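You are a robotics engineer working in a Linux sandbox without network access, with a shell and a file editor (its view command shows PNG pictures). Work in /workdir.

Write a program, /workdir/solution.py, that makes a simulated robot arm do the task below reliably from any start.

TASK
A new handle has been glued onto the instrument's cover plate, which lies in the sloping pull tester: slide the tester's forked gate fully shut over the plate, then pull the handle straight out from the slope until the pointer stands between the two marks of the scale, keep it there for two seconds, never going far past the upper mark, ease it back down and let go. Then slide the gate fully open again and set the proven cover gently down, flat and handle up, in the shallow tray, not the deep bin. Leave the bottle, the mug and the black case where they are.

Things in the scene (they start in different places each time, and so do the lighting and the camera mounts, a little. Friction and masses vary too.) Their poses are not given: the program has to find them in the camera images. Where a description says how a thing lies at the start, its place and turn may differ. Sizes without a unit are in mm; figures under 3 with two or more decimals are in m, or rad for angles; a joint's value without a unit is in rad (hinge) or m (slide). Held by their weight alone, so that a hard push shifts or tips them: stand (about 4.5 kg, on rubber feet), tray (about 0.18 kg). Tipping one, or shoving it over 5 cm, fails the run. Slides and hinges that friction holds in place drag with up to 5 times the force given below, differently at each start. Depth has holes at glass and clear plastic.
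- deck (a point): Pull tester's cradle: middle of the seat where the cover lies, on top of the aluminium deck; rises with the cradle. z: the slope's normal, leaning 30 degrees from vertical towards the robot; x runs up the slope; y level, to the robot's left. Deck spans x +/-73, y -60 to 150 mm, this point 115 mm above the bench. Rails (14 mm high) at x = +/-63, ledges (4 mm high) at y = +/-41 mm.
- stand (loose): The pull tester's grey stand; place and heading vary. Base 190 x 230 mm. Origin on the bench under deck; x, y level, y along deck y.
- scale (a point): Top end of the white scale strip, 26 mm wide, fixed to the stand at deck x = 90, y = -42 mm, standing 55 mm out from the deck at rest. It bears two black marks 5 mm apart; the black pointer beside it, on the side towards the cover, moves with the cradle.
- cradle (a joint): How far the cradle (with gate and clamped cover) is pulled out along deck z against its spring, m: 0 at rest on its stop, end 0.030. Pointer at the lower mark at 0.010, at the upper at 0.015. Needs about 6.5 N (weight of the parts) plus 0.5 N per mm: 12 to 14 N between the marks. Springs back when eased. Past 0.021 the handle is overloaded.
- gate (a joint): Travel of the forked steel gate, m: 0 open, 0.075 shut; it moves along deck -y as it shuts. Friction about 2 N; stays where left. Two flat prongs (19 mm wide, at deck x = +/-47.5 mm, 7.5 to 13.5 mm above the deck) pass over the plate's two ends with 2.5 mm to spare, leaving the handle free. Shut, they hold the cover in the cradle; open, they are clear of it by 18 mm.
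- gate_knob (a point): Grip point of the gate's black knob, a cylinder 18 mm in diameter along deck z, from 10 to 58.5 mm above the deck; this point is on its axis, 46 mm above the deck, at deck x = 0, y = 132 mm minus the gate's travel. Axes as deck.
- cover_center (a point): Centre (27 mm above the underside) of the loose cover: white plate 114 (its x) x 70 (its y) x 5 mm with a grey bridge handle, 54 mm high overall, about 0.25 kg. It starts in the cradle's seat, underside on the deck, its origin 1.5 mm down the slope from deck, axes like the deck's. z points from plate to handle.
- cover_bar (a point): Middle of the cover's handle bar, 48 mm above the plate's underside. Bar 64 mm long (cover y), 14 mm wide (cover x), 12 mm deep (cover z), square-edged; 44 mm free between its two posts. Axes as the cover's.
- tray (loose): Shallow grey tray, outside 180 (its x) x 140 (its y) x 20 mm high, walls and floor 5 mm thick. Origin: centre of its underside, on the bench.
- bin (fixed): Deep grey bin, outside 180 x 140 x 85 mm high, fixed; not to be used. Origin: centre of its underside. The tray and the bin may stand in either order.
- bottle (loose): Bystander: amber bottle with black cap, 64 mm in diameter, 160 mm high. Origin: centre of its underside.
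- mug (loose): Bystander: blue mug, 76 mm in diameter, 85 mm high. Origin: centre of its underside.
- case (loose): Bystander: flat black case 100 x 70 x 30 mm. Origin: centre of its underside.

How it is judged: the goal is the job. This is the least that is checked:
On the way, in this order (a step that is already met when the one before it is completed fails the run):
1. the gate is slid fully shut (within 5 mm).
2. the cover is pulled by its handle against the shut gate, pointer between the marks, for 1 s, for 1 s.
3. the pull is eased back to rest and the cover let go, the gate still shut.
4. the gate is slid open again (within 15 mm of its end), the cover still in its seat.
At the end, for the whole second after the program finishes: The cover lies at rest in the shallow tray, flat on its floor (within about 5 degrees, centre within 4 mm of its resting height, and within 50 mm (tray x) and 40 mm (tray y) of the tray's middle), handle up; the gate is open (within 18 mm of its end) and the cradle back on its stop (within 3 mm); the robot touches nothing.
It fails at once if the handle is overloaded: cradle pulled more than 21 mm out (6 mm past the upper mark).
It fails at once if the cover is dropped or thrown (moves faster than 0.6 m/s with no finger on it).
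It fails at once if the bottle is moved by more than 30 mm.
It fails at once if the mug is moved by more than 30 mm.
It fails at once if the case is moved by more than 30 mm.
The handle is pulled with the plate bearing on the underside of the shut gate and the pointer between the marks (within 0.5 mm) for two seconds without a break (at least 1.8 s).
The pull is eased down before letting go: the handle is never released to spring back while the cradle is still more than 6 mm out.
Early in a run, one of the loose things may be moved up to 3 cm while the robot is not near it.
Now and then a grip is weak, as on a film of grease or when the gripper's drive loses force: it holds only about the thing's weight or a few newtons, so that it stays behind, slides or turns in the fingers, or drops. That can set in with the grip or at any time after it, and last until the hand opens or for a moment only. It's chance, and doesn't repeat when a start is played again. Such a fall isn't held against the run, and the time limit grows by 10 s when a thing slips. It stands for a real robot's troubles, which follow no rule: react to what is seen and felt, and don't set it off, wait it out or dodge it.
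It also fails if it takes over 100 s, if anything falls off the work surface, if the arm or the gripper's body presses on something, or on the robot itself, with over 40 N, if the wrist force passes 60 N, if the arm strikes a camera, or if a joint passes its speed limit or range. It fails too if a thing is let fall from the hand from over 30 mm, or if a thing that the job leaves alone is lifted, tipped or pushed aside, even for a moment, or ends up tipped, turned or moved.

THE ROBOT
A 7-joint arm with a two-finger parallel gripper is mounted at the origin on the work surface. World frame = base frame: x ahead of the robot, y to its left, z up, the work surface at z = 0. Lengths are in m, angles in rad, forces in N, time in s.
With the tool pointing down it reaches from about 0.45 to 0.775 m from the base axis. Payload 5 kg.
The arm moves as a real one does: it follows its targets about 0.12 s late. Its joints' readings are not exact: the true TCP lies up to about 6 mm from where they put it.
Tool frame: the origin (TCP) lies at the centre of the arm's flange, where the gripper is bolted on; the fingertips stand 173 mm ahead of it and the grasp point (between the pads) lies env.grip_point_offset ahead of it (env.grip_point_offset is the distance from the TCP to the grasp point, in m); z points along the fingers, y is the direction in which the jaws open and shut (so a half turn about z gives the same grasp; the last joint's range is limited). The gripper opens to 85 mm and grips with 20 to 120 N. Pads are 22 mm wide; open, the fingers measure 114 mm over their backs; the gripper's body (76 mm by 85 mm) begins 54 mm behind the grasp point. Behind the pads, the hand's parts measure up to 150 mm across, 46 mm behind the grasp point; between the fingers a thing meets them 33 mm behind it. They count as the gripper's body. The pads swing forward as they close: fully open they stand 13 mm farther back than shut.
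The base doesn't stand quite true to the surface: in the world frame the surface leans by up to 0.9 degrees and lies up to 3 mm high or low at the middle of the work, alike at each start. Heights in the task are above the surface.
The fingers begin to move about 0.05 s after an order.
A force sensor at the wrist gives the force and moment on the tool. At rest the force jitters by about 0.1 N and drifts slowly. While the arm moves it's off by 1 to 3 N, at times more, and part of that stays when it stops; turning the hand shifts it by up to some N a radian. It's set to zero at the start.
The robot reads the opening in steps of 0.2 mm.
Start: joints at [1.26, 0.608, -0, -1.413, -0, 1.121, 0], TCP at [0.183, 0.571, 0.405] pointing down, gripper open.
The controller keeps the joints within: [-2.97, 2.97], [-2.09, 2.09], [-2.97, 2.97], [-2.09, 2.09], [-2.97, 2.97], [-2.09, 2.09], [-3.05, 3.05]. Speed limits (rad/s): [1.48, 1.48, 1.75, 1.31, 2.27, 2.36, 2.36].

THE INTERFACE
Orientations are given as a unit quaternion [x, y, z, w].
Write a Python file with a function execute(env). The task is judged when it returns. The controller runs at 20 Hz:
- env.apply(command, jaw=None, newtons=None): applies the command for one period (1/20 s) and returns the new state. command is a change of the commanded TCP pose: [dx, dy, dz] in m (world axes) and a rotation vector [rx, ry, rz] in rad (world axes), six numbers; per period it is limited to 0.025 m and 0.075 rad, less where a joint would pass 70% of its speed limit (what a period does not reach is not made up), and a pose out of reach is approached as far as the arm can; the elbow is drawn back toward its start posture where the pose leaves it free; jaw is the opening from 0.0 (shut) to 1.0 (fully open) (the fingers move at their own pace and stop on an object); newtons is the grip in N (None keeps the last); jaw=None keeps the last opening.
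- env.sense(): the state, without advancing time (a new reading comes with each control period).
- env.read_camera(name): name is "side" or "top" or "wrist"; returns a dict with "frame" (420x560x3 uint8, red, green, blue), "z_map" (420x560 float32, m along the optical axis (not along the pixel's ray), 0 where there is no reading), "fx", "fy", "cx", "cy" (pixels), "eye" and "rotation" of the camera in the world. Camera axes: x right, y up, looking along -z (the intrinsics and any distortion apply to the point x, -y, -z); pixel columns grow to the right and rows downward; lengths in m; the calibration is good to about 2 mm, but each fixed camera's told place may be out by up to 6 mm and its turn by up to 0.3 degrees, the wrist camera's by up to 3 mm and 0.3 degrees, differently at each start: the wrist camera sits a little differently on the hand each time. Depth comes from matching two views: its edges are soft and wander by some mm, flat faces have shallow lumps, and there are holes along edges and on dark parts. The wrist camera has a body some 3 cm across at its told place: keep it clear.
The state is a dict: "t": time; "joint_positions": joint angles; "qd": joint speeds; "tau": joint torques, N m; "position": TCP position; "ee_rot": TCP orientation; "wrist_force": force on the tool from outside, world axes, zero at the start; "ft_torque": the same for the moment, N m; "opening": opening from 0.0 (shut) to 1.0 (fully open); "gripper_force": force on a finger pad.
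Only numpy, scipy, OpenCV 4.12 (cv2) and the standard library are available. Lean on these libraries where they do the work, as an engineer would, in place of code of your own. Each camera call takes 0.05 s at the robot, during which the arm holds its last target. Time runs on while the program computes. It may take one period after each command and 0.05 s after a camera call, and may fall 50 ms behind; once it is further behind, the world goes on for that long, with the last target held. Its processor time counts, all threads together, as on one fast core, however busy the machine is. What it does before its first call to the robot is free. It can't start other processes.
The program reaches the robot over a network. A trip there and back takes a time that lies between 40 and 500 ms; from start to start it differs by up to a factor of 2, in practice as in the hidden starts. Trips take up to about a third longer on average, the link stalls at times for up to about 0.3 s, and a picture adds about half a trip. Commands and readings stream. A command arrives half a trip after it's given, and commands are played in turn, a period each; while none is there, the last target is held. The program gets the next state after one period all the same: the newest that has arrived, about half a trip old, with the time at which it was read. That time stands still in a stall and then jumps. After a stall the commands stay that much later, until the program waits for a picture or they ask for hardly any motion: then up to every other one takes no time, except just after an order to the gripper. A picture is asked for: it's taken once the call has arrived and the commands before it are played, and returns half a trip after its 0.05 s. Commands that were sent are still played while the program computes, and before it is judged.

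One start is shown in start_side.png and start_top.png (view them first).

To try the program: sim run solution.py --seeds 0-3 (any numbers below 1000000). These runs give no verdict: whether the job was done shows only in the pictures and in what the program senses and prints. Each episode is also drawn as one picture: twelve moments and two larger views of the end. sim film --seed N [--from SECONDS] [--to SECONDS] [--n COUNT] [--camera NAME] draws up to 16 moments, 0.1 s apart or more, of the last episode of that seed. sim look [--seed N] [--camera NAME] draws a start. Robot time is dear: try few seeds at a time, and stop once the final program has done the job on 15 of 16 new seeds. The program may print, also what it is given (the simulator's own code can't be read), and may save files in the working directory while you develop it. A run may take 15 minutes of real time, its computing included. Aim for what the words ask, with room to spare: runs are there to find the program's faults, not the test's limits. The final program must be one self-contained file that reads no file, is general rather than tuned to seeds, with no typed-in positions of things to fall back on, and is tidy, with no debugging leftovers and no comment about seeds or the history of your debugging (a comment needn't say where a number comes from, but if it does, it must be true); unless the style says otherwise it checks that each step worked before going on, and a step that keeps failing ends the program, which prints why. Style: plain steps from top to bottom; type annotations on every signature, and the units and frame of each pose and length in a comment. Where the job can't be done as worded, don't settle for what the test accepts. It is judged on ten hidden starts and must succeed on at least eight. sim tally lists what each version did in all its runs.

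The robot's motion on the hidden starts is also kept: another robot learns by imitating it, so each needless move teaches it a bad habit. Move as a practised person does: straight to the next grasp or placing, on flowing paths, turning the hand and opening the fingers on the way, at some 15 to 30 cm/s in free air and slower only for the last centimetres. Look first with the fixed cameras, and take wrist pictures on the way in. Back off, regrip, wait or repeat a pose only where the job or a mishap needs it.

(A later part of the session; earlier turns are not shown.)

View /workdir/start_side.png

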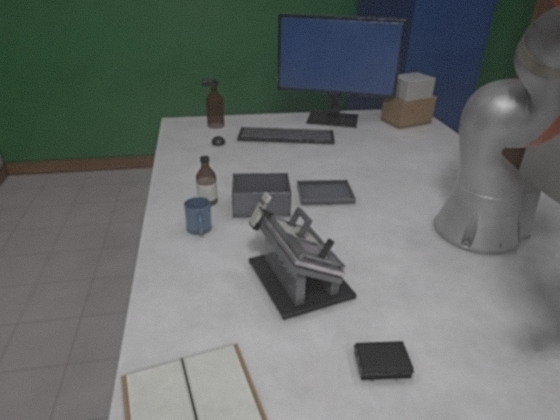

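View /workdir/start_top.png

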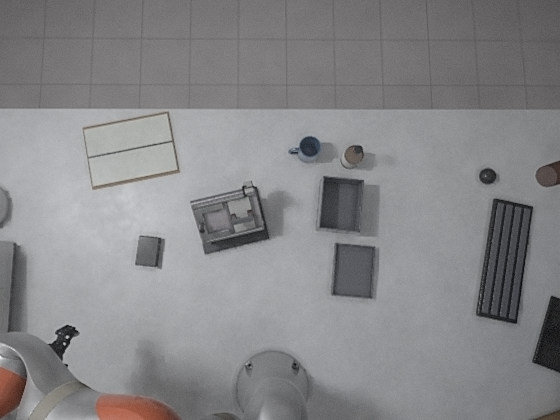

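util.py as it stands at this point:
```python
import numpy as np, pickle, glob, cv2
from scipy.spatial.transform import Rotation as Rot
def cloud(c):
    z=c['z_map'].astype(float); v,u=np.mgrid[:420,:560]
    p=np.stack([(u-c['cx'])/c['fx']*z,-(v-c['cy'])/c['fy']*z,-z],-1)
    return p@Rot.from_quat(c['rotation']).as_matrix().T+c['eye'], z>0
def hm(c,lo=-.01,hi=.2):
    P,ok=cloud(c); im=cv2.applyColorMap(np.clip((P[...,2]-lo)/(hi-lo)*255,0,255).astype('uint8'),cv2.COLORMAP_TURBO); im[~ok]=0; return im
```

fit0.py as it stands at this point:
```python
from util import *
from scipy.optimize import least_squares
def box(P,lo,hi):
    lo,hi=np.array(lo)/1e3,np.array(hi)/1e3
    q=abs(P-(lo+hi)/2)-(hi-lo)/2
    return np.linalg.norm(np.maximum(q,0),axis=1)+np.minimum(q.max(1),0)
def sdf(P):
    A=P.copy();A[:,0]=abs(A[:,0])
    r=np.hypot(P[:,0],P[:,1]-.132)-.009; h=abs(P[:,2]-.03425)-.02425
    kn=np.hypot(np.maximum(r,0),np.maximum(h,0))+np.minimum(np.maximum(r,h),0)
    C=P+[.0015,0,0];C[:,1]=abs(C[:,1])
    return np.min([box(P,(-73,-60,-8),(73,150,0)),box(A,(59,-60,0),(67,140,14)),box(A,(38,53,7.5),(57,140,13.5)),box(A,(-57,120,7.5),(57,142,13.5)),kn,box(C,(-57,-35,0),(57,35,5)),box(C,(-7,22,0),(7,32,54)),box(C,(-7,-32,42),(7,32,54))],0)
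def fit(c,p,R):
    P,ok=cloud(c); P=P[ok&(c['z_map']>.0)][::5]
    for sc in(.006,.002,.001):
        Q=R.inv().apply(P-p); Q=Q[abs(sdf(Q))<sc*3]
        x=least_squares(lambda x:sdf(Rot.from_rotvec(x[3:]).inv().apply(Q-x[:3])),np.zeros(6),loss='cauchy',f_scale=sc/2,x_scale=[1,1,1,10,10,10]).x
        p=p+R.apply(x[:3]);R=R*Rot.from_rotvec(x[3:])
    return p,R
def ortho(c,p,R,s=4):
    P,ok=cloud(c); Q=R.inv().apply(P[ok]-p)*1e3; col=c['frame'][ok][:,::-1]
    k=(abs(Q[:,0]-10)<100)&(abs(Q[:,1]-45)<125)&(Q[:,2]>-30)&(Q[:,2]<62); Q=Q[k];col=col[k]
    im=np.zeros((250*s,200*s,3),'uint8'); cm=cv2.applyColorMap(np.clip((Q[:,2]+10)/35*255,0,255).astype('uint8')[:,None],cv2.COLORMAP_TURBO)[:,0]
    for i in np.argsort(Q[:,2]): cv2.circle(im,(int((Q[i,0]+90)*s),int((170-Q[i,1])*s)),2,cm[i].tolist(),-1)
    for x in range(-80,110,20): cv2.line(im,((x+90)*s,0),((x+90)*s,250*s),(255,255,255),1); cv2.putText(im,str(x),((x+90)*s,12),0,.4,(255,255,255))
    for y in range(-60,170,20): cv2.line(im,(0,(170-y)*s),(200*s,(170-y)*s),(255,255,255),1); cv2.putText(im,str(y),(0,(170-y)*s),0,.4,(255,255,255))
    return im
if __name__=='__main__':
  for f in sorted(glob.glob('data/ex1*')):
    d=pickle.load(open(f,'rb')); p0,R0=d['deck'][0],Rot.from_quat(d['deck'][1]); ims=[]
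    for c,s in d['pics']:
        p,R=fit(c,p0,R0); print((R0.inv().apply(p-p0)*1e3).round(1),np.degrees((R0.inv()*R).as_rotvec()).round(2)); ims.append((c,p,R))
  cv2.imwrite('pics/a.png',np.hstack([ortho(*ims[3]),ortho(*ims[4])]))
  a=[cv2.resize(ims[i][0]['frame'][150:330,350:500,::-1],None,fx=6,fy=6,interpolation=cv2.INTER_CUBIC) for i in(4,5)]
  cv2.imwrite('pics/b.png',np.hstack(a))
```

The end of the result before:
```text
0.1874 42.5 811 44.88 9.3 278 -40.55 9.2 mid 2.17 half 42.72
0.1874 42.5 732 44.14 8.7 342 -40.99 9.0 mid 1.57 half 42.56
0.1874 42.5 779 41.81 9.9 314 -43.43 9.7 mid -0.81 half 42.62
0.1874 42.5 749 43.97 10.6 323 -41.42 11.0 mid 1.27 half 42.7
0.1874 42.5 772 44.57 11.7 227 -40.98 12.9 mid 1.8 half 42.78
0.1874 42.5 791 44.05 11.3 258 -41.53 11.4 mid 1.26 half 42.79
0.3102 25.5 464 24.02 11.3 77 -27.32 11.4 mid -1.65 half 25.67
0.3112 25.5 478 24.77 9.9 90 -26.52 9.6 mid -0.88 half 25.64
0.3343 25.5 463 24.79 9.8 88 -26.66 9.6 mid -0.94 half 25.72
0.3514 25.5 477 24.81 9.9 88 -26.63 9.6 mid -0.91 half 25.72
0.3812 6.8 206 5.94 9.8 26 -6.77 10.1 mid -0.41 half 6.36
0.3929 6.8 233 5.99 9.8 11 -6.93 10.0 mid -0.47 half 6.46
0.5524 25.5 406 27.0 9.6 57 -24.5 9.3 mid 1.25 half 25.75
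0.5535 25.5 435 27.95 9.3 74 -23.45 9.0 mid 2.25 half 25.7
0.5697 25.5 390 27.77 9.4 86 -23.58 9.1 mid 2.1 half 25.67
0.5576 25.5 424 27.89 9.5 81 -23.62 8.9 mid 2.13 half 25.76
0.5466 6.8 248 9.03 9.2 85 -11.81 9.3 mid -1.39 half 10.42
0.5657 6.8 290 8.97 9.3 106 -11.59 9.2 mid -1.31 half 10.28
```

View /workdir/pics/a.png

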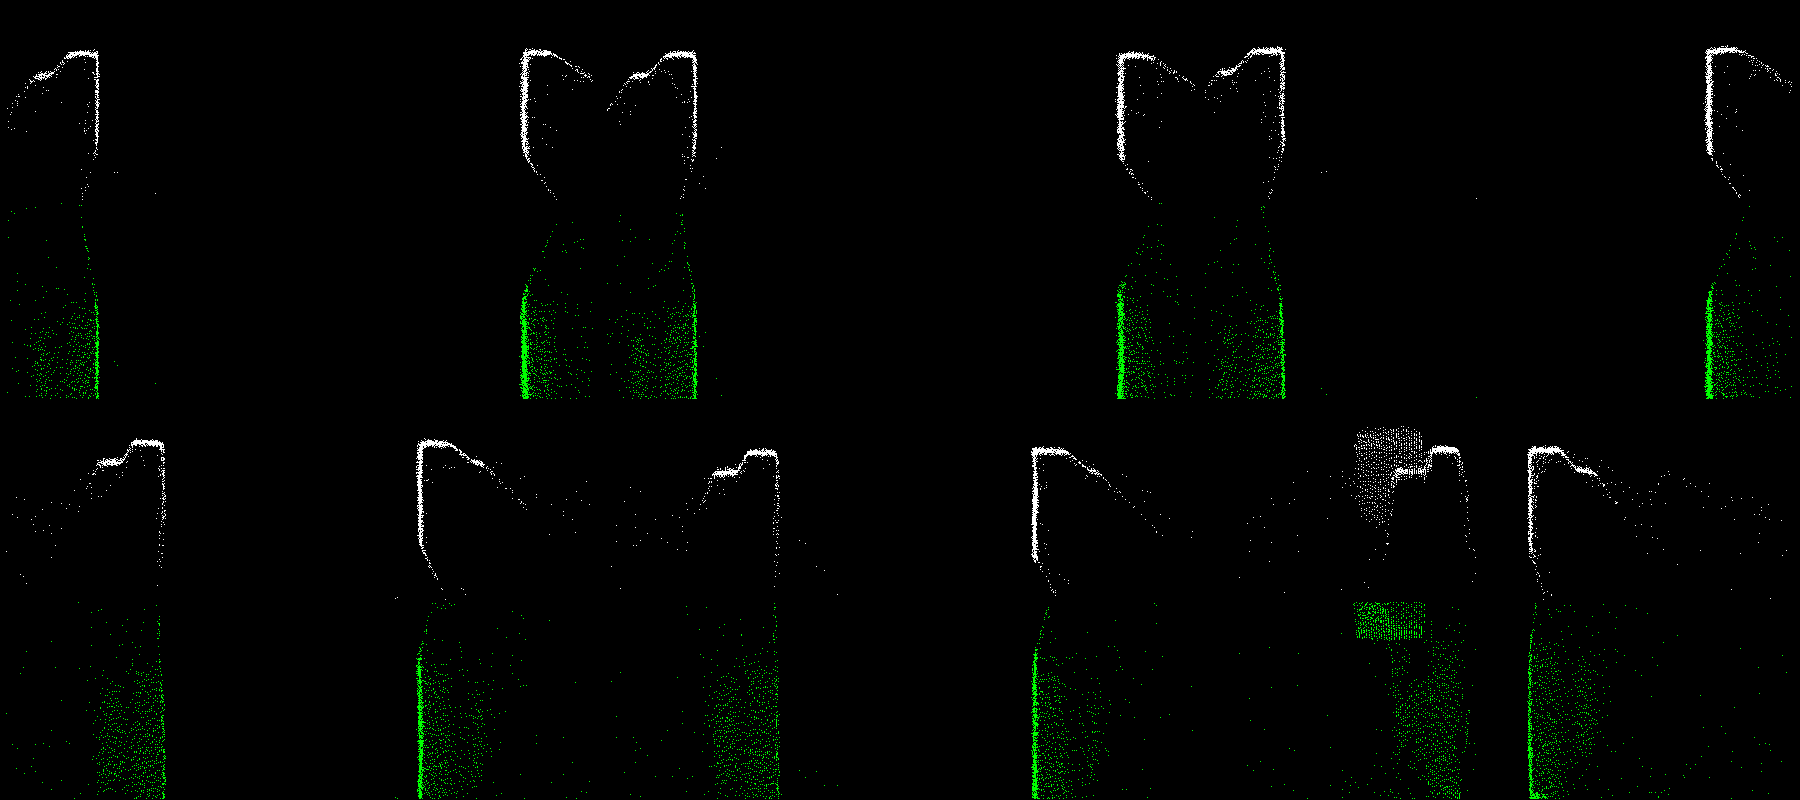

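```bash
cd /workdir; python3 -c "import scipy;print(scipy.__version__)"; cat > solution.py <<'E'
"""Pull-test the cover's handle in the sloping tester, then lay the cover in the tray.

Units are m, rad, N and s. Frames:
  world  the robot's base: x ahead, y left, z up.
  deck   middle of the cover's seat: x up the slope, y level to the left, z the slope's normal.
  cover  middle of the plate's underside: y along the bar, z from plate to handle.
  tray   middle of the tray's underside: x along its long side, z up.
  hand   the grasp point between the pads: z along the fingers, y the jaw axis, camera at +x.
"""
from __future__ import annotations

from dataclasses import dataclass
from itertools import product
from typing import Any, Callable

import cv2
import numpy as np
from scipy.optimize import least_squares
from scipy.spatial.transform import Rotation

Array = np.ndarray

# Robot (m; the shoulder is in the world frame).
PERIOD = 0.05
STROKE = 0.085
SHOULDER = np.array([0.0, 0.0, 0.36])
FLANGE_TO_WRIST = 0.126
REACH = (0.418, 0.80)  # usable distance from shoulder to wrist centre
PASSING_GAP = 0.044  # jaw opening for passing over knob and bar
# Balls that enclose the shut hand, the camera and the wrist: x, y, z, radius (m, hand frame).
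HAND_BALLS = np.array([
    (0, 0, 0, 0.025), (0, 0.035, -0.05, 0.03), (0, -0.035, -0.05, 0.03), (0, 0, -0.085, 0.055),
    (0, 0, -0.14, 0.05), (0.066, -0.017, -0.124, 0.025), (0, 0, -0.20, 0.06), (0, 0, -0.28, 0.09)])

# Tester (m, deck frame).
SLOPE = np.radians(30)
DECK_HEIGHT = 0.115  # of the deck's origin above the bench
GATE_SHUT = 0.075
KNOB_OPEN = np.array([0.0, 0.132, 0.046])
KNOB_WIDTH = 0.018
GATE_SLACK = 0.0025  # between plate and prongs
LOWER_MARK, UPPER_MARK = 0.010, 0.015
MID_MARK = (LOWER_MARK + UPPER_MARK) / 2
HOLD_TIME = 2.2

# Cover (m, cover frame) and tray (m, tray frame).
BAR = np.array([0.0, 0.0, 0.048])
BAR_WIDTH = 0.014
PLATE_HALF = np.array([0.057, 0.035])
COVER_BALLS = np.array([(x, y, 0.003, 0.005) for x in (-0.057, 0, 0.057) for y in (-0.035, 0, 0.035)])
TRAY_HALF = np.array([0.090, 0.070])
TRAY_WALL = 0.005

TRIES = 4


class Failure(Exception):
    """A step cannot be done; the message says why."""


@dataclass(frozen=True)
class Pose:
    """A frame within a parent frame: its axes as the columns of `rot`, its origin `pos` in m."""

    rot: Array
    pos: Array

    def __mul__(self, other: Pose) -> Pose:
        return Pose(self.rot @ other.rot, self.to_parent(other.pos))

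    def inverse(self) -> Pose:
        return Pose(self.rot.T, -self.pos @ self.rot)

    def to_parent(self, points: Array) -> Array:
        return points @ self.rot.T + self.pos

    def to_local(self, points: Array) -> Array:
        return (points - self.pos) @ self.rot

    def shifted(self, offset: Array) -> Pose:
        """The same frame moved by `offset` (m, parent axes)."""
        return Pose(self.rot, self.pos + offset)


def turn(vector: Array | tuple[float, float, float]) -> Array:
    """Rotation matrix of a rotation vector (rad)."""
    return cv2.Rodrigues(np.asarray(vector, float))[0]


def turn_between(start: Array, end: Array) -> Array:
    """Rotation vector (rad, parent axes) that takes one rotation matrix to another."""
    return Rotation.from_matrix(end @ start.T).as_rotvec()


def size(vector: Array) -> float:
    return float(np.linalg.norm(vector))


# ---------------------------------------------------------------- seeing

@dataclass(frozen=True)
class View:
    """The pixels of one picture that have depth."""

    points: Array  # m, world frame
    grey: Array  # brightness, 0 to 255
    camera: Pose  # world frame


def make_view(picture: dict[str, Any], stride: int) -> View:
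    depth = picture["z_map"][::stride, ::stride]
    row, col = np.nonzero(depth > 0)
    rays = np.stack([(col * stride - picture["cx"]) / picture["fx"],
                     (picture["cy"] - row * stride) / picture["fy"], -np.ones(len(row))], axis=1)
    camera = Pose(Rotation.from_quat(picture["rotation"]).as_matrix(), np.asarray(picture["eye"]))
    grey = cv2.cvtColor(picture["frame"], cv2.COLOR_RGB2GRAY)[row * stride, col * stride]
    return View(camera.to_parent(rays * depth[row, col, None]), grey.astype(float), camera)


def thinned(points: Array, count: int) -> Array:
    """At most `count` of the points, drawn evenly."""
    return points[np.random.default_rng(0).permutation(len(points))[:count]]


def fit_level(points: Array, near: Pose) -> Pose:
    """The plane that most points (m, world) lie in close to the xy plane of `near`, as a frame."""
    local = near.to_local(thinned(points, 6000))
    basis = np.c_[local[:, :2], np.ones(len(local))]
    plane = np.array([0.0, 0.0, np.median(local[:, 2])])
    for band in (0.012, 0.006, 0.004):
        close = np.abs(basis @ plane - local[:, 2]) < band
        plane = np.linalg.lstsq(basis[close], local[close, 2], rcond=None)[0]
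    return near * Pose(turn((plane[1], -plane[0], 0)), np.array([0, 0, plane[2]]))


def in_workspace(view: View) -> View:
    """The part of a view that lies low over the bench, within the arm's reach."""
    x, y, z = view.points.T
    keep = (x > 0.2) & (np.hypot(x, y) < 0.9) & (np.abs(y) < 0.65) & (z > -0.04) & (z < 0.25)
    return View(view.points[keep], view.grey[keep], view.camera)


def grid_mean(xy: Array, values: Array, corner: Array, shape: tuple[int, int], cell: float) -> tuple[Array, Array]:
    """Mean of the values in each square cell (m) of a grid, and which cells hold any."""
    index = np.floor((xy - corner) / cell).astype(int)
    inside = np.all((index >= 0) & (index < shape), axis=1)
    flat = np.ravel_multi_index(index[inside].T, shape)
    count = np.bincount(flat, minlength=np.prod(shape)).reshape(shape)
    total = np.bincount(flat, values[inside], np.prod(shape)).reshape(shape)
    return (total / np.maximum(count, 1)).astype(np.float32), count > 0


def find_deck(view: View, bench: Pose) -> Pose:
    """Rough deck pose (world) from above: the one broad patch that stands high over the bench."""
    cell = 0.006
    points = bench.to_local(view.points)
    points = points[points[:, 2] > 0.06]
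    corner = points[:, :2].min(axis=0)
    index = ((points[:, :2] - corner) / cell).astype(int)
    mask = np.zeros(index.max(axis=0) + 1, np.uint8)
    mask[tuple(index.T)] = 1
    mask = cv2.morphologyEx(mask, cv2.MORPH_CLOSE, np.ones((2, 2)), anchor=(0, 0))
    mask = cv2.morphologyEx(np.roll(mask, 1, axis=(0, 1)), cv2.MORPH_OPEN, np.ones((9, 9)))
    count, labels, stats, _ = cv2.connectedComponentsWithStats(mask)
    if count < 2:
        raise Failure("the tester is not in the top picture")
    patch = labels[tuple(index.T)] == 1 + np.argmax(stats[1:, cv2.CC_STAT_AREA])
    middle, _, angle = cv2.minAreaRect(points[patch, :2].astype(np.float32))
    axes = turn((0, 0, np.radians((angle + 45) % 90 - 45))) @ turn((0, -SLOPE, 0))
    return bench * Pose(axes, np.array([*middle, DECK_HEIGHT]) - 0.045 * axes[:, 1])


def find_tray(view: View, bench: Pose, near: Pose | None = None) -> Pose:
    """Tray pose (world): a low rim of the right size around a dark floor, optionally close to `near`."""
    cell, half_template = (0.005, 26) if near is None else (0.003, 42)
    frame = bench if near is None else near
    points = frame.to_local(view.points)
    corner, shape = (np.array([0.2, -0.7]), (140, 280)) if near is None else (np.full(2, -0.18), (120, 120))
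    height, seen = grid_mean(points[:, :2], points[:, 2], corner, shape, cell)
    tall = cv2.dilate((height > 0.04).astype(np.uint8), np.ones((5, 5))) > 0
    low = seen & ~tall
    rim = np.where(low, np.clip(height, -0.004, 0.014) / 0.014, 0).astype(np.float32)
    grey, _ = grid_mean(points[:, :2], view.grey, corner, shape, cell)
    dark = np.where(low, np.clip(1 - grey / np.percentile(grey[low], 75), 0, 0.3) / 0.3, 0).astype(np.float32)

    offsets = np.moveaxis(np.mgrid[-half_template:half_template + 1, -half_template:half_template + 1], 0, -1) * cell
    best = (-np.inf, 0.0, (0, 0))
    for yaw in np.radians(np.arange(-90, 90, 5) if near is None else np.arange(-15, 16, 1.5)):
        outside = (np.abs(offsets @ turn((0, 0, yaw))[:2, :2]) - TRAY_HALF + TRAY_WALL / 2).max(axis=-1)
        ridge = np.exp(-(outside / 0.005) ** 2) - np.exp(-(outside / 0.015) ** 2) / 3
        score = cv2.matchTemplate(rim, (ridge / ridge.clip(0).sum()).astype(np.float32), cv2.TM_CCORR)
        if near is None:
            floor = (outside < 0) / np.sum(outside < 0)
            score += cv2.matchTemplate(0.3 * dark - tall, floor.astype(np.float32), cv2.TM_CCORR)
        best = max(best, (score.max(), yaw, np.unravel_index(score.argmax(), score.shape)))
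    score, yaw, index = best
    print("tray score", round(float(score), 2))  #DEV
    if score < (0.3 if near is None else 0.1):
        raise Failure("the tray is not to be seen")
    middle = corner + (np.array(index) + half_template + 0.5) * cell
    return frame * Pose(turn((0, 0, yaw)), np.array([*middle, 0.0]))


def block_distance(x: Array, y: Array, z: Array) -> Array:
    """Signed distance (m) to a block, from how far each point lies outside it along each axis."""
    outside = np.sqrt(np.maximum(x, 0) ** 2 + np.maximum(y, 0) ** 2 + np.maximum(z, 0) ** 2)
    return outside + np.minimum(np.maximum(np.maximum(x, y), z), 0)


def cover_distance(points: Array) -> Array:
    """Signed distance (m) from points in the cover frame to the cover, taken as solid from above."""
    x, y, z = np.abs(points[:, 0]), np.abs(points[:, 1]), points[:, 2]
    return np.minimum(block_distance(x - PLATE_HALF[0], y - PLATE_HALF[1], z - 0.005),
                      block_distance(x - BAR_WIDTH / 2, y - 0.032, z - 0.054))


def cradle_distance(points: Array, gate: float) -> Array:
    """Signed distance (m) from points in the deck frame to the cradle with its gate at this travel (m)."""
    x, y, z = np.abs(points[:, 0]), points[:, 1], points[:, 2]
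    knob_y = y + gate - KNOB_OPEN[1]
    return np.min([
        block_distance(x - 0.073, np.abs(y - 0.045) - 0.105, z),  # deck
        block_distance(np.abs(x - 0.063) - 0.0045, np.abs(y - 0.045) - 0.100, z - 0.014),  # rails
        block_distance(x - 0.057, np.abs(np.abs(y) - 0.041) - 0.0035, z - 0.004),  # ledges
        block_distance(np.abs(x - 0.0475) - 0.0095, np.abs(knob_y + 0.035) - 0.044, z - 0.0135),  # prongs
        block_distance(x - 0.057, np.abs(knob_y) - 0.009, z - 0.0135),  # the prongs' yoke
        block_distance(np.hypot(x, knob_y) - KNOB_WIDTH / 2, np.full_like(x, -1), z - 0.0585),  # knob
    ], axis=0)


@dataclass(frozen=True)
class Tester:
    deck: Pose  # world frame
    gate: float  # travel, m
    seat: Array  # the cover's origin, m, deck frame

    def knob(self, gate: float) -> Array:
        """The knob's grip point (m, world) at this gate travel (m)."""
        return self.deck.to_parent(KNOB_OPEN - [0, gate, 0])

    def cover(self) -> Pose:
        """The seated cover (world)."""
        return self.deck * Pose(np.eye(3), self.seat)


def fit_tester(view: View, guess: Tester, doubts: tuple[float, ...]) -> Tester:
    """Fit the tester's shape to a wrist view in passes, each allowing for a smaller error (m)."""
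    deck, gate, seat = guess.deck, guess.gate, guess.seat
    for doubt in doubts:
        points = deck.to_local(view.points)
        near = np.all(np.abs(points[:, :2] - [0, 0.045]) < np.array([0.075, 0.107]) + 3 * doubt, axis=1)
        points = points[near & (points[:, 2] > -0.003 - 1.5 * doubt) & (points[:, 2] < 0.1)]
        if len(points) < 500:
            raise Failure("the tester is not in the wrist picture")
        rough = doubt > 0.002
        points = thinned(points, 900 if rough else 2500)
        # Unknowns: deck shift (3), deck turn (3), gate travel, cover shift in its seat (2).
        stiffness = np.array([0, 0, 0, 1, 1, 0, 0, 20, 20]) if rough else np.array([0.1] * 3 + [0.01] * 3 + [0.1] * 3)

        def misfit(change: Array) -> Array:
            local = (points - change[:3]) @ turn(change[3:6])
            distance = np.minimum(cradle_distance(local, gate + change[6]),
                                  cover_distance(local - seat - [*change[7:], 0]))
            return np.r_[distance, np.repeat(stiffness * change, 10)]

        fit = least_squares(misfit, np.zeros(9), loss="cauchy", f_scale=doubt / 2,
                            x_scale=[1, 1, 1, 10, 10, 10, 1, 1, 1], ftol=1e-3, max_nfev=15)
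        deck = deck * Pose(turn(fit.x[3:6]), fit.x[:3])
        gate, seat = gate + fit.x[6], seat + [*fit.x[7:], 0]
    share = np.mean(np.abs(fit.fun[:len(points)]) < 0.0015)
    print("fit", round(share, 2), (guess.deck.to_local(deck.pos) * 1e3).round(1), np.degrees(turn_between(guess.deck.rot, deck.rot) @ deck.rot).round(2), "gate", round(gate * 1e3, 1), "seat", (seat * 1e3).round(1))  #DEV
    if share < 0.7:
        raise Failure("the wrist picture does not match the tester")
    return Tester(deck, float(gate), seat)


def fit_cover(view: View, guess: Pose, doubts: tuple[float, ...]) -> Pose | None:
    """Cover pose (world) fitted to a wrist view in passes of smaller error (m); None if it is not there."""
    cover = guess
    for doubt in doubts:
        points = cover.to_local(view.points)
        points = thinned(points[(np.abs(cover_distance(points)) < 3 * doubt) & (points[:, 2] > 0.003 - 3 * doubt)], 1200)
        if len(points) < 150:
            return None

        def misfit(change: Array) -> Array:
            return np.r_[cover_distance((points - BAR - change[:3]) @ turn(change[3:]) + BAR),
                         0.3 * change[:3], 0.02 * change[3:]]

        fit = least_squares(misfit, np.zeros(6), loss="cauchy", f_scale=doubt / 2,
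                            x_scale=[1, 1, 1, 20, 20, 20], ftol=1e-3, max_nfev=15)
        rot = turn(fit.x[3:])
        cover = cover * Pose(rot, BAR + fit.x[:3] - rot @ BAR)
    fitting = np.abs(fit.fun[:len(points)]) < 0.0015
    print("cover fit", len(points), fitting.mean().round(2), (guess.to_local(cover.pos) * 1e3).round(1), np.degrees(turn_between(guess.rot, cover.rot) @ cover.rot).round(1))  #DEV
    return cover if fitting.mean() > 0.6 else None


# ---------------------------------------------------------------- moving

@dataclass(frozen=True)
class Leg:
    """One stroke of a path."""

    goal: Pose  # hand, world frame
    speed: float  # mean, m/s
    overlap: float = 0.0  # s by which it starts before the previous stroke ends


def trace(start: Pose, legs: list[Leg], period: float = PERIOD) -> list[Pose]:
    """Hand poses (world), one per period (s): bell-shaped strokes, added up where they overlap."""
    strokes, end, previous = [], 0.0, start
    for leg in legs:
        shift, swing = leg.goal.pos - previous.pos, turn_between(previous.rot, leg.goal.rot)
        duration = max(size(shift) / leg.speed, size(swing) / 0.6, np.sqrt(size(shift) / 0.25), 0.2)
        begin = max(end - leg.overlap, end - duration, strokes[-1][0] if strokes else 0.0)
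        strokes.append((begin, duration, shift, swing))
        end, previous = begin + duration, leg.goal
    poses = []
    for t in np.arange(1, np.ceil(end / period) + 1) * period:
        rot, pos = start.rot, start.pos
        for begin, duration, shift, swing in strokes:
            share = (1 - np.cos(np.pi * np.clip((t - begin) / duration, 0, 1))) / 2
            rot, pos = turn(share * swing) @ rot, pos + share * shift
        poses.append(Pose(rot, pos))
    return poses


class Arm:
    """Streams hand poses to the robot and reads its senses."""

    def __init__(self, env: Any) -> None:
        self.env = env
        self.state = env.sense()
        self.target = self.pose()  # last commanded hand pose, world frame
        self.gap = STROKE  # last commanded opening, m
        self.newtons = 40.0
        self.tare = np.zeros(3)  # force reading of the free hand, N, world axes
        self.calibrate_camera()

    def calibrate_camera(self) -> None:
        """Find the wrist camera's mounting error from the faces of the open pads."""
        view = make_view(self.env.read_camera("wrist"), 1)
        self.hand_in_camera = view.camera.inverse() * self.target
        x, y, z = self.target.to_local(view.points).T
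        on_pads = (z > -0.023) & (z < 0)
        inner = [np.median(y[on_pads & (np.abs(x) < 0.007) & (np.abs(y - side) < 0.006)])
                 for side in (-STROKE / 2, STROKE / 2)]
        edge = np.median(x[on_pads & (np.abs(x - 0.011) < 0.005) & (np.abs(y - inner[1] - 0.004) < 0.002)])
        self.camera_error = np.nan_to_num([edge - 0.011, np.mean(inner), 0.0])  # m, hand frame
        print("camera error", (self.camera_error * 1e3).round(1))  #DEV

    def pose(self) -> Pose:
        """Last measured hand pose (world)."""
        rot = Rotation.from_quat(self.state["ee_rot"]).as_matrix()
        return Pose(rot, self.state["position"] + self.env.grip_point_offset * rot[:, 2])

    def force(self) -> Array:
        """Force on the hand (N, world axes)."""
        return self.state["wrist_force"] - self.tare

    def opening(self) -> float:
        """Measured gap between the pads (m)."""
        return self.state["opening"] * STROKE

    def stretch(self, hand: Pose) -> float:
        """Distance (m) from shoulder to wrist centre at this hand pose (world)."""
        return size(hand.pos - (self.env.grip_point_offset + FLANGE_TO_WRIST) * hand.rot[:, 2] - SHOULDER)

    def reaches(self, hands: list[Pose], margin: float = 0.0) -> bool:
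        """Whether all these hand poses (world) are in reach, with a margin (m)."""
        return all(REACH[0] + margin < self.stretch(hand) < REACH[1] - margin for hand in hands)

    def step(self, hand: Pose) -> None:
        """Command this hand pose (world) for one period."""
        shift = hand.pos - self.target.pos - self.env.grip_point_offset * (hand.rot - self.target.rot)[:, 2]
        self.state = self.env.apply(np.r_[shift, turn_between(self.target.rot, hand.rot)],
                                    jaw=self.gap / STROKE, newtons=self.newtons)
        self.target = hand

    def move(self, legs: list[Leg], stop: Callable[[], bool] | None = None) -> bool:
        """Follow a path; False if it was broken off because `stop` came true."""
        for hand in trace(self.target, legs):
            self.step(hand)
            if stop is not None and stop():
                return False
        return True

    def wait(self, done: Callable[[], bool], limit: float) -> bool:
        """Hold still until `done` comes true; False if it does not within the limit (s)."""
        for _ in range(round(limit / PERIOD)):
            if done():
                return True
            self.step(self.target)
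        return done()

    def settle(self) -> bool:
        """Wait until the readings show the hand at its target."""
        return self.wait(lambda: size(self.pose().pos - self.target.pos) < 0.0006, 1.2)

    def grip(self, width: float, newtons: float) -> bool:
        """Close on a thing of this width (m); False if the pads do not find it."""
        self.tare = self.state["wrist_force"]
        self.gap, self.newtons = 0.0, newtons
        self.wait(lambda: self.state["gripper_force"] > 0.6 * newtons or self.opening() < 0.003, 2.0)
        print("grip", round(self.opening() * 1e3, 1), round(self.state["gripper_force"], 1), (self.force() @ self.target.rot).round(1))  #DEV
        return abs(self.opening() - width) < 0.004

    def release(self) -> None:
        """Open the jaws and wait until the pads are off the thing."""
        clear = min(self.opening() + 0.004, PASSING_GAP - 0.002)
        self.gap = PASSING_GAP
        if not self.wait(lambda: self.opening() > clear, 2.0):
            raise Failure("the gripper does not open")

    def look(self) -> View:
        """A wrist view without the gripper's own parts, corrected for the camera's mounting error."""
        view = make_view(self.env.read_camera("wrist"), 2)
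        self.state = self.env.sense()
        hand = view.camera * self.hand_in_camera
        points = view.points - hand.rot @ self.camera_error
        x, y, z = hand.to_local(points).T
        between_pads = (np.abs(y) < self.opening() / 2 - 0.002) & (z > -0.02)
        keep = (z > 0.024) | (x > 0.018) & (z > -0.02) | (x > 0.045) | between_pads
        return View(points[keep], view.grey[keep], view.camera)


# ---------------------------------------------------------------- planning

def hand_axes(lean: float, tilt: float = 0.0, twist: float = 0.0) -> Array:
    """Hand axes in the deck or cover frame (rad): jaws along x and fingers along -z, then leaned
    towards +y about the jaw axis, tilted towards +x about y, and twisted about z."""
    upright = np.array([[0.0, 1, 0], [1, 0, 0], [0, 0, -1]])
    return turn((0, 0, twist)) @ turn((0, tilt, 0)) @ turn((-lean, 0, 0)) @ upright


def choose_grasps(arm: Arm, tester: Tester) -> tuple[Array, Array]:
    """Hand axes (deck frame) for the knob and for the bar, leaning as far as the elbow's range needs."""
    deck, bar = tester.deck, tester.cover().to_parent(BAR)
    knob_places = [tester.knob(0.0), tester.knob(GATE_SHUT)]
    bar_places = [bar, bar + 0.025 * deck.rot[:, 2]]

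    def fits(axes: Array, places: list[Array]) -> bool:
        return arm.reaches([Pose(deck.rot @ axes, place) for place in places], 0.004)

    for lean in np.radians(np.arange(15, 41, 2.5)):
        if fits(hand_axes(lean), knob_places + bar_places):
            print("lean", np.degrees(lean).round())  #DEV
            return hand_axes(lean), hand_axes(lean)
    raise Failure("the tester is out of the arm's reach")


def clearance(balls: Array, obstacles: Array) -> float:
    """Least distance (m) from balls (x, y, z, radius; world) to the columns under obstacle points (m, world)."""
    offset = balls[:, None, :3] - obstacles
    offset[..., 2] = np.maximum(offset[..., 2], 0)
    return float(np.min(np.sqrt(np.einsum("ijk,ijk->ij", offset, offset).min(axis=1)) - balls[:, 3]))


def list_obstacles(top: View, bench: Pose, tester: Tester) -> Array:
    """Points (m, world) on top of the tester and of all else that stands higher than the tray."""
    points = top.points[bench.to_local(top.points)[:, 2] > 0.04]
    off_tester = np.any(np.abs(tester.deck.to_local(points)[:, :2] - [0.01, 0.045]) > [0.11, 0.125], axis=1)
    points = points[off_tester]
    points = points[np.argsort(-points[:, 2])]
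    points = points[np.unique(np.round(points[:, :2] / 0.015), axis=0, return_index=True)[1]]
    deck = list(product(np.linspace(-0.073, 0.073, 8), np.linspace(-0.06, 0.15, 11), [0.014]))
    scale = list(product([0.086, 0.098], [-0.055, -0.029], [0.02, 0.055]))
    return np.vstack([points, tester.deck.to_parent(np.array(deck + scale + [KNOB_OPEN + [0, 0, 0.013]]))])


def plan_carry(arm: Arm, cover: Pose, held: Pose, tray: Pose, obstacles: Array) -> tuple[list[Leg], Pose]:
    """Path that takes the cover (world), with the hand at `held` (cover frame), to just above the tray,
    and the cover's resting pose (tray frame). Turns and climbs as little as reach and clearance allow."""
    start = cover * held
    hand_balls = np.c_[held.to_parent(HAND_BALLS[:, :3]), HAND_BALLS[:, 3]]
    balls = np.vstack([hand_balls, COVER_BALLS])

    def room(covers: list[Pose], parts: Array) -> float:
        return min(clearance(np.c_[pose.to_parent(parts[:, :3]), parts[:, 3]], obstacles) for pose in covers)

    rests = []
    for yaw, side in product(np.radians([0, 20, -20, 180, 160, 200]), (0.0, -0.012)):
        axes = turn((0, 0, yaw))
        rest = Pose(axes, np.array([0, side * np.cos(yaw) * (abs(np.sin(yaw)) < 0.1), TRAY_WALL]))
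        swing = size(turn_between(cover.rot, (tray * rest).rot))
        if arm.reaches([(tray * rest * held).shifted([0, 0, up]) for up in (0, 0.06)], 0.005):
            shortfall = max(0.0, 0.03 - room([tray * rest], hand_balls))
            rests.append((swing + 150 * shortfall + 0.3 * abs(np.sin(yaw)) + 5 * abs(side), rest))
    for _, rest in sorted(rests, key=lambda item: item[0])[:4]:
        goal = tray * rest * held
        for height, out in product((0.12, 0.16, 0.20, 0.25), (0.06, 0.035)):
            lifted = start.shifted(out * cover.rot[:, 2])
            over = goal.shifted([0, 0, height])
            level = Rotation.align_vectors([[0, 0, 1]], [cover.rot[:, 2]])[0].as_matrix() @ start.rot
            risen = Pose(level, np.r_[lifted.pos[:2], max(over.pos[2], lifted.pos[2])])
            legs = [Leg(lifted, 0.08), Leg(risen, 0.15, 0.5), Leg(over, 0.19, 0.65), Leg(goal.shifted([0, 0, 0.045]), 0.13, 0.55)]
            path = trace(start, legs, 0.15)
            covers = [hand * held.inverse() for hand in path]
            away = [pose for pose in covers if size(pose.pos - cover.pos) > 0.04]
            if arm.reaches(path) and room(away, balls) > 0.012:
                print("carry", height, out, np.degrees(turn_between(np.eye(3), rest.rot)).round(), rest.pos, round(room(away, balls), 3), round(room([tray * rest], hand_balls), 3))  #DEV
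                return legs, rest
    raise Failure("there is no clear path to the tray")


# ---------------------------------------------------------------- the job

class Job:
    """The steps of the job, and what has been seen so far."""

    def __init__(self, env: Any) -> None:
        self.arm = Arm(env)
        self.top = in_workspace(make_view(env.read_camera("top"), 1))
        self.bench = fit_level(self.top.points, Pose(np.eye(3), np.zeros(3)))
        self.tray = find_tray(self.top, self.bench)
        self.tester = Tester(find_deck(self.top, self.bench), 0.005, np.array([-0.0015, 0.0, 0.0]))
        self.knob_axes, self.bar_axes = choose_grasps(self.arm, self.tester)

    def normal(self) -> Array:
        """The slope's normal (world axes)."""
        return self.tester.deck.rot[:, 2]

    def at_knob(self, gate: float) -> Pose:
        """Hand pose (world) on the knob at this gate travel (m)."""
        return Pose(self.tester.deck.rot @ self.knob_axes, self.tester.knob(gate) + 0.002 * self.normal())

    def at_bar(self) -> Pose:
        """Hand pose (world) on the seated cover's bar."""
        return self.tester.cover() * Pose(self.bar_axes, BAR)

    def pass_to(self, goal: Pose) -> None:
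        """Take the open hand to a pose (world) on knob or bar, which pass between the fingers."""
        self.arm.move([Leg(goal, 0.14)])

    def refit(self, gate: float) -> None:
        """Look at the tester again, expecting the gate at this travel (m)."""
        view = self.arm.look()
        self.tester = fit_tester(view, Tester(self.tester.deck, gate, self.tester.seat), (0.001,))

    def approach_tester(self) -> None:
        self.arm.gap = PASSING_GAP
        knob = self.at_knob(0.0)
        self.arm.move([Leg(knob.shifted(self.tester.deck.rot @ [0, 0.035, 0.065]), 0.2)])
        self.tester = fit_tester(self.arm.look(), self.tester, (0.012, 0.004, 0.001))
        self.knob_axes, self.bar_axes = choose_grasps(self.arm, self.tester)

    def slide_gate(self, goal: float) -> None:
        """Slide the gate to this travel (m), and go on to the bar."""
        arm = self.arm
        for _ in range(TRIES):
            self.pass_to(self.at_knob(self.tester.gate))
            if arm.grip(KNOB_WIDTH, 30):
                arm.move([Leg(self.at_knob(goal), 0.07)])
                arm.settle()
                print("slid", (arm.force() @ self.tester.deck.rot).round(1))  #DEV
            arm.release()
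            self.pass_to(self.at_bar())
            self.refit(goal)
            if abs(self.tester.gate - goal) < 0.0025:
                return
        raise Failure(f"the gate stays at {self.tester.gate * 1000:.0f} mm")

    def cradle_travel(self, expected: float) -> float:
        """How far (m) the cradle stands out from its rest, by the wrist camera."""
        rest = self.tester
        guess = Tester(rest.deck.shifted(expected * self.normal()), rest.gate, rest.seat + [0, 0, GATE_SLACK])
        seen = fit_tester(self.arm.look(), guess, (0.001,))
        return float(rest.deck.to_local(seen.deck.to_parent(np.array([0, 0.05, 0])))[2])

    def pull_handle(self) -> None:
        arm = self.arm
        self.pass_to(self.at_bar())
        arm.grip(BAR_WIDTH, 40)
        arm.move([Leg(self.at_bar().shifted((MID_MARK + GATE_SLACK) * self.normal()), 0.014)])
        arm.settle()
        print("cradle", self.cradle_travel(MID_MARK), (arm.force() @ self.tester.deck.rot).round(1))  #DEV
        arm.wait(lambda: False, HOLD_TIME)
        print("cradle", self.cradle_travel(MID_MARK), (arm.force() @ self.tester.deck.rot).round(1))  #DEV
        arm.move([Leg(self.at_bar().shifted(0.001 * self.normal()), 0.014)])
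        arm.settle()
        arm.release()

    def lay_cover_in_tray(self) -> None:
        arm = self.arm
        held = Pose(self.bar_axes, BAR)
        legs, rest = plan_carry(arm, self.tester.cover(), held, self.tray, list_obstacles(self.top, self.bench, self.tester))
        self.pass_to(self.at_bar())
        arm.grip(BAR_WIDTH, 40)
        arm.move(legs)
        view = arm.look()
        cover = fit_cover(view, arm.target * held.inverse(), (0.003, 0.001))
        low = view.points[np.abs(self.tray.to_local(view.points)[:, 2]) < 0.02]
        tray = find_tray(view, self.bench, self.tray)
        local = tray.to_local(view.points)
        floor = np.all(np.abs(local[:, :2]) < TRAY_HALF - 0.015, axis=1) & (local[:, 2] < 0.025)
        h = np.median(local[floor, 2])
        print("tray", (self.tray.to_local(tray.pos) * 1e3).round(1), np.degrees(turn_between(self.tray.rot, tray.rot)).round(1), floor.sum(), h)  #DEV
        tray = tray.shifted([0, 0, h - TRAY_WALL])
        held = cover.inverse() * arm.target
        goal = tray * rest * held
        arm.move([Leg(goal.shifted([0, 0, 0.004]), 0.06)])
        arm.tare = arm.state["wrist_force"]
        arm.move([Leg(goal.shifted([0, 0, -0.001]), 0.004)], lambda: arm.force()[2] > 5)
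        arm.settle()
        print("down", arm.force().round(1), arm.target.pos - goal.pos)  #DEV
        arm.release()
        arm.move([Leg(arm.target.shifted([0, 0, 0.08]), 0.14)])
        arm.look()


def execute(env: Any) -> None:
    try:
        job = Job(env)
        job.approach_tester()
        job.slide_gate(GATE_SHUT)
        job.pull_handle()
        job.slide_gate(0.0)
        job.lay_cover_in_tray()
        print("Done: the handle held, and the cover lies in the tray.")
    except Failure as failure:
        print(f"Stopped: {failure}.")
E
cat > foot.py <<'E'

import pickle as _pk
class _Env:
    def __init__(s,e): s.e=e; s.grip_point_offset=e.grip_point_offset; s.log=[]; s.pics=[]
    def sense(s): return s.e.sense()
    def apply(s,c,jaw=None,newtons=None):
        r=s.e.apply(c,jaw=jaw,newtons=newtons); s.log.append((np.array(c),jaw,r)); return r
    def read_camera(s,n):
        c=s.e.read_camera(n); s.pics.append((n,c,s.e.sense())); return c
_execute=execute; _print=print
def execute(env):
    global print
    e=_Env(env); print=lambda *a: _print(f"{env.sense()['t']:5.1f}",*a)
    try: _execute(e)
    finally:
        e.read_camera('top'); e.read_camera('side')
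        key=[c for n,c,_ in e.pics if n=='top'][0]['eye']; _print('KEY',f'{key[0]:.5f}_{key[1]:.5f}')
        _pk.dump((e.log,e.pics),open(f'data/run_{key[0]:.5f}_{key[1]:.5f}.pkl','wb'))
E
cat > go.sh <<'E'
#!/bin/bash
cat solution.py foot.py $2 > dev.py
sim run dev.py --seeds $1 > last.log 2>&1; cat last.log
python3 - <<'P'
import re,os
for s,k in re.findall(r'seed (\d+): .*?KEY (\S+)',open('last.log').read(),re.S):
    if os.path.exists(f'data/run_{k}.pkl'): os.replace(f'data/run_{k}.pkl',f'data/r{s}.pkl')
P
E
chmod +x go.sh
cat > off.py <<'E'
from util import *
import solution as S, time
ims=[]
for f in sorted(glob.glob('data/t*.pkl'))+sorted(glob.glob('data/start*')):
    c=pickle.load(open(f,'rb'))['top']; t=time.process_time()
    top=S.in_workspace(S.make_view(c,1)); b=S.fit_level(top.points,S.Pose(np.eye(3),np.zeros(3))); tr=S.find_tray(top,b); d=S.find_deck(top,b); t=time.process_time()-t
    im=c['frame'][...,::-1].copy()
    def pr(P): 
        C=top.camera.to_local(P); return np.c_[c['cx']+c['fx']*C[:,0]/-C[:,2],c['cy']-c['fy']*C[:,1]/-C[:,2]].round().astype('i4')
    cv2.polylines(im,[pr(tr.to_parent(np.array([[1,1,1],[1,-1,1],[-1,-1,1],[-1,1,1]])*[.09,.07,.02]))],True,(0,0,255))
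    cv2.polylines(im,[pr(d.to_parent(np.array([[.073,.15,0],[.073,-.06,0],[-.073,-.06,0],[-.073,.15,0]])))],True,(0,255,0))
    ims.append(im[110:330,130:450]); print(f,round(t,2),tr.pos.round(3),d.pos.round(3),end=' | ')
cv2.imwrite('pics/a.png',np.vstack([np.hstack(ims[i:i+6]) for i in range(0,30,6)]))
E
python3 off.py
```

View /workdir/pics/a.png

```text
1.16.1
tray score 0.72
data/t10.pkl 0.81 [ 0.407 -0.177  0.001] [ 0.578 -0.008  0.116] | tray score 0.69
data/t11.pkl 0.84 [ 0.622 -0.187 -0.002] [0.547 0.011 0.114] | tray score 0.73
data/t12.pkl 0.75 [ 0.632 -0.147 -0.004] [0.509 0.051 0.113] | tray score 0.78
data/t13.pkl 0.72 [ 0.487 -0.242 -0.001] [0.645 0.021 0.114] | tray score 0.73
data/t14.pkl 0.61 [ 0.562 -0.102  0.006] [0.539 0.177 0.122] | tray score 0.77
data/t15.pkl 0.65 [ 0.447 -0.142 -0.001] [0.554 0.095 0.114] | tray score 0.73
data/t16.pkl 0.66 [ 0.512 -0.038  0.   ] [0.517 0.204 0.115] | tray score 0.71
data/t17.pkl 0.62 [ 0.502 -0.207  0.   ] [0.559 0.119 0.117] | tray score 0.72
data/t18.pkl 0.68 [ 0.542 -0.242 -0.003] [0.68  0.028 0.112] | tray score 0.76
data/t19.pkl 0.76 [ 0.477 -0.122 -0.011] [0.586 0.219 0.105] | tray score 0.73
data/t20.pkl 0.76 [ 0.532 -0.463  0.011] [0.607 0.141 0.124] | tray score 0.72
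data/t21.pkl 0.51 [ 0.397 -0.447 -0.001] [0.641 0.087 0.117] | tray score 0.76
data/t22.pkl 0.65 [ 0.382 -0.227  0.002] [ 0.487 -0.002  0.117] | tray score 0.67
data/t23.pkl 0.67 [ 0.462 -0.177  0.001] [0.55  0.027 0.116] | tray score 0.74
data/t24.pkl 0.8 [ 0.427 -0.427 -0.007] [0.538 0.158 0.11 ] | tray score 0.69
data/t25.pkl 0.71 [ 0.377 -0.467 -0.009] [ 0.451 -0.037  0.106] | tray score 0.7
data/t26.pkl 0.69 [ 0.552 -0.107 -0.002] [0.635 0.173 0.114] | tray score 0.73
data/t27.pkl 0.69 [ 0.492 -0.268 -0.001] [0.508 0.167 0.113] | tray score 0.79
data/t28.pkl 0.65 [ 0.532 -0.227 -0.003] [0.59  0.051 0.113] | tray score 0.73
data/t29.pkl 0.6 [ 0.557 -0.062 -0.007] [0.576 0.214 0.109] | tray score 0.71
data/t30.pkl 0.65 [ 0.477 -0.387 -0.01 ] [0.534 0.037 0.105] | tray score 0.72
data/t31.pkl 0.67 [ 0.562 -0.217 -0.005] [0.529 0.057 0.111] | tray score 0.7
data/t32.pkl 0.76 [ 0.512 -0.407  0.003] [0.613 0.123 0.12 ] | tray score 0.71
data/t33.pkl 0.81 [ 0.512 -0.082  0.001] [0.605 0.154 0.116] | tray score 0.72
data/start_1799214753.042.pkl 0.85 [ 0.597 -0.277 -0.002] [0.622 0.037 0.114] | tray score 0.74
data/start_1799214753.146.pkl 0.72 [ 0.467 -0.272 -0.002] [0.593 0.107 0.113] | tray score 0.75
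data/start_1799214753.259.pkl 0.61 [ 0.577 -0.057 -0.008] [0.483 0.157 0.109] | tray score 0.79
data/start_1799214753.345.pkl 0.56 [ 0.467 -0.458  0.007] [0.598 0.025 0.121] | tray score 0.75
data/start_1799214760.825.pkl 0.68 [ 0.472 -0.422  0.001] [0.551 0.083 0.117] | tray score 0.69
data/start_1799214760.834.pkl 0.72 [ 0.482 -0.227 -0.01 ] [0.626 0.031 0.105] |
```

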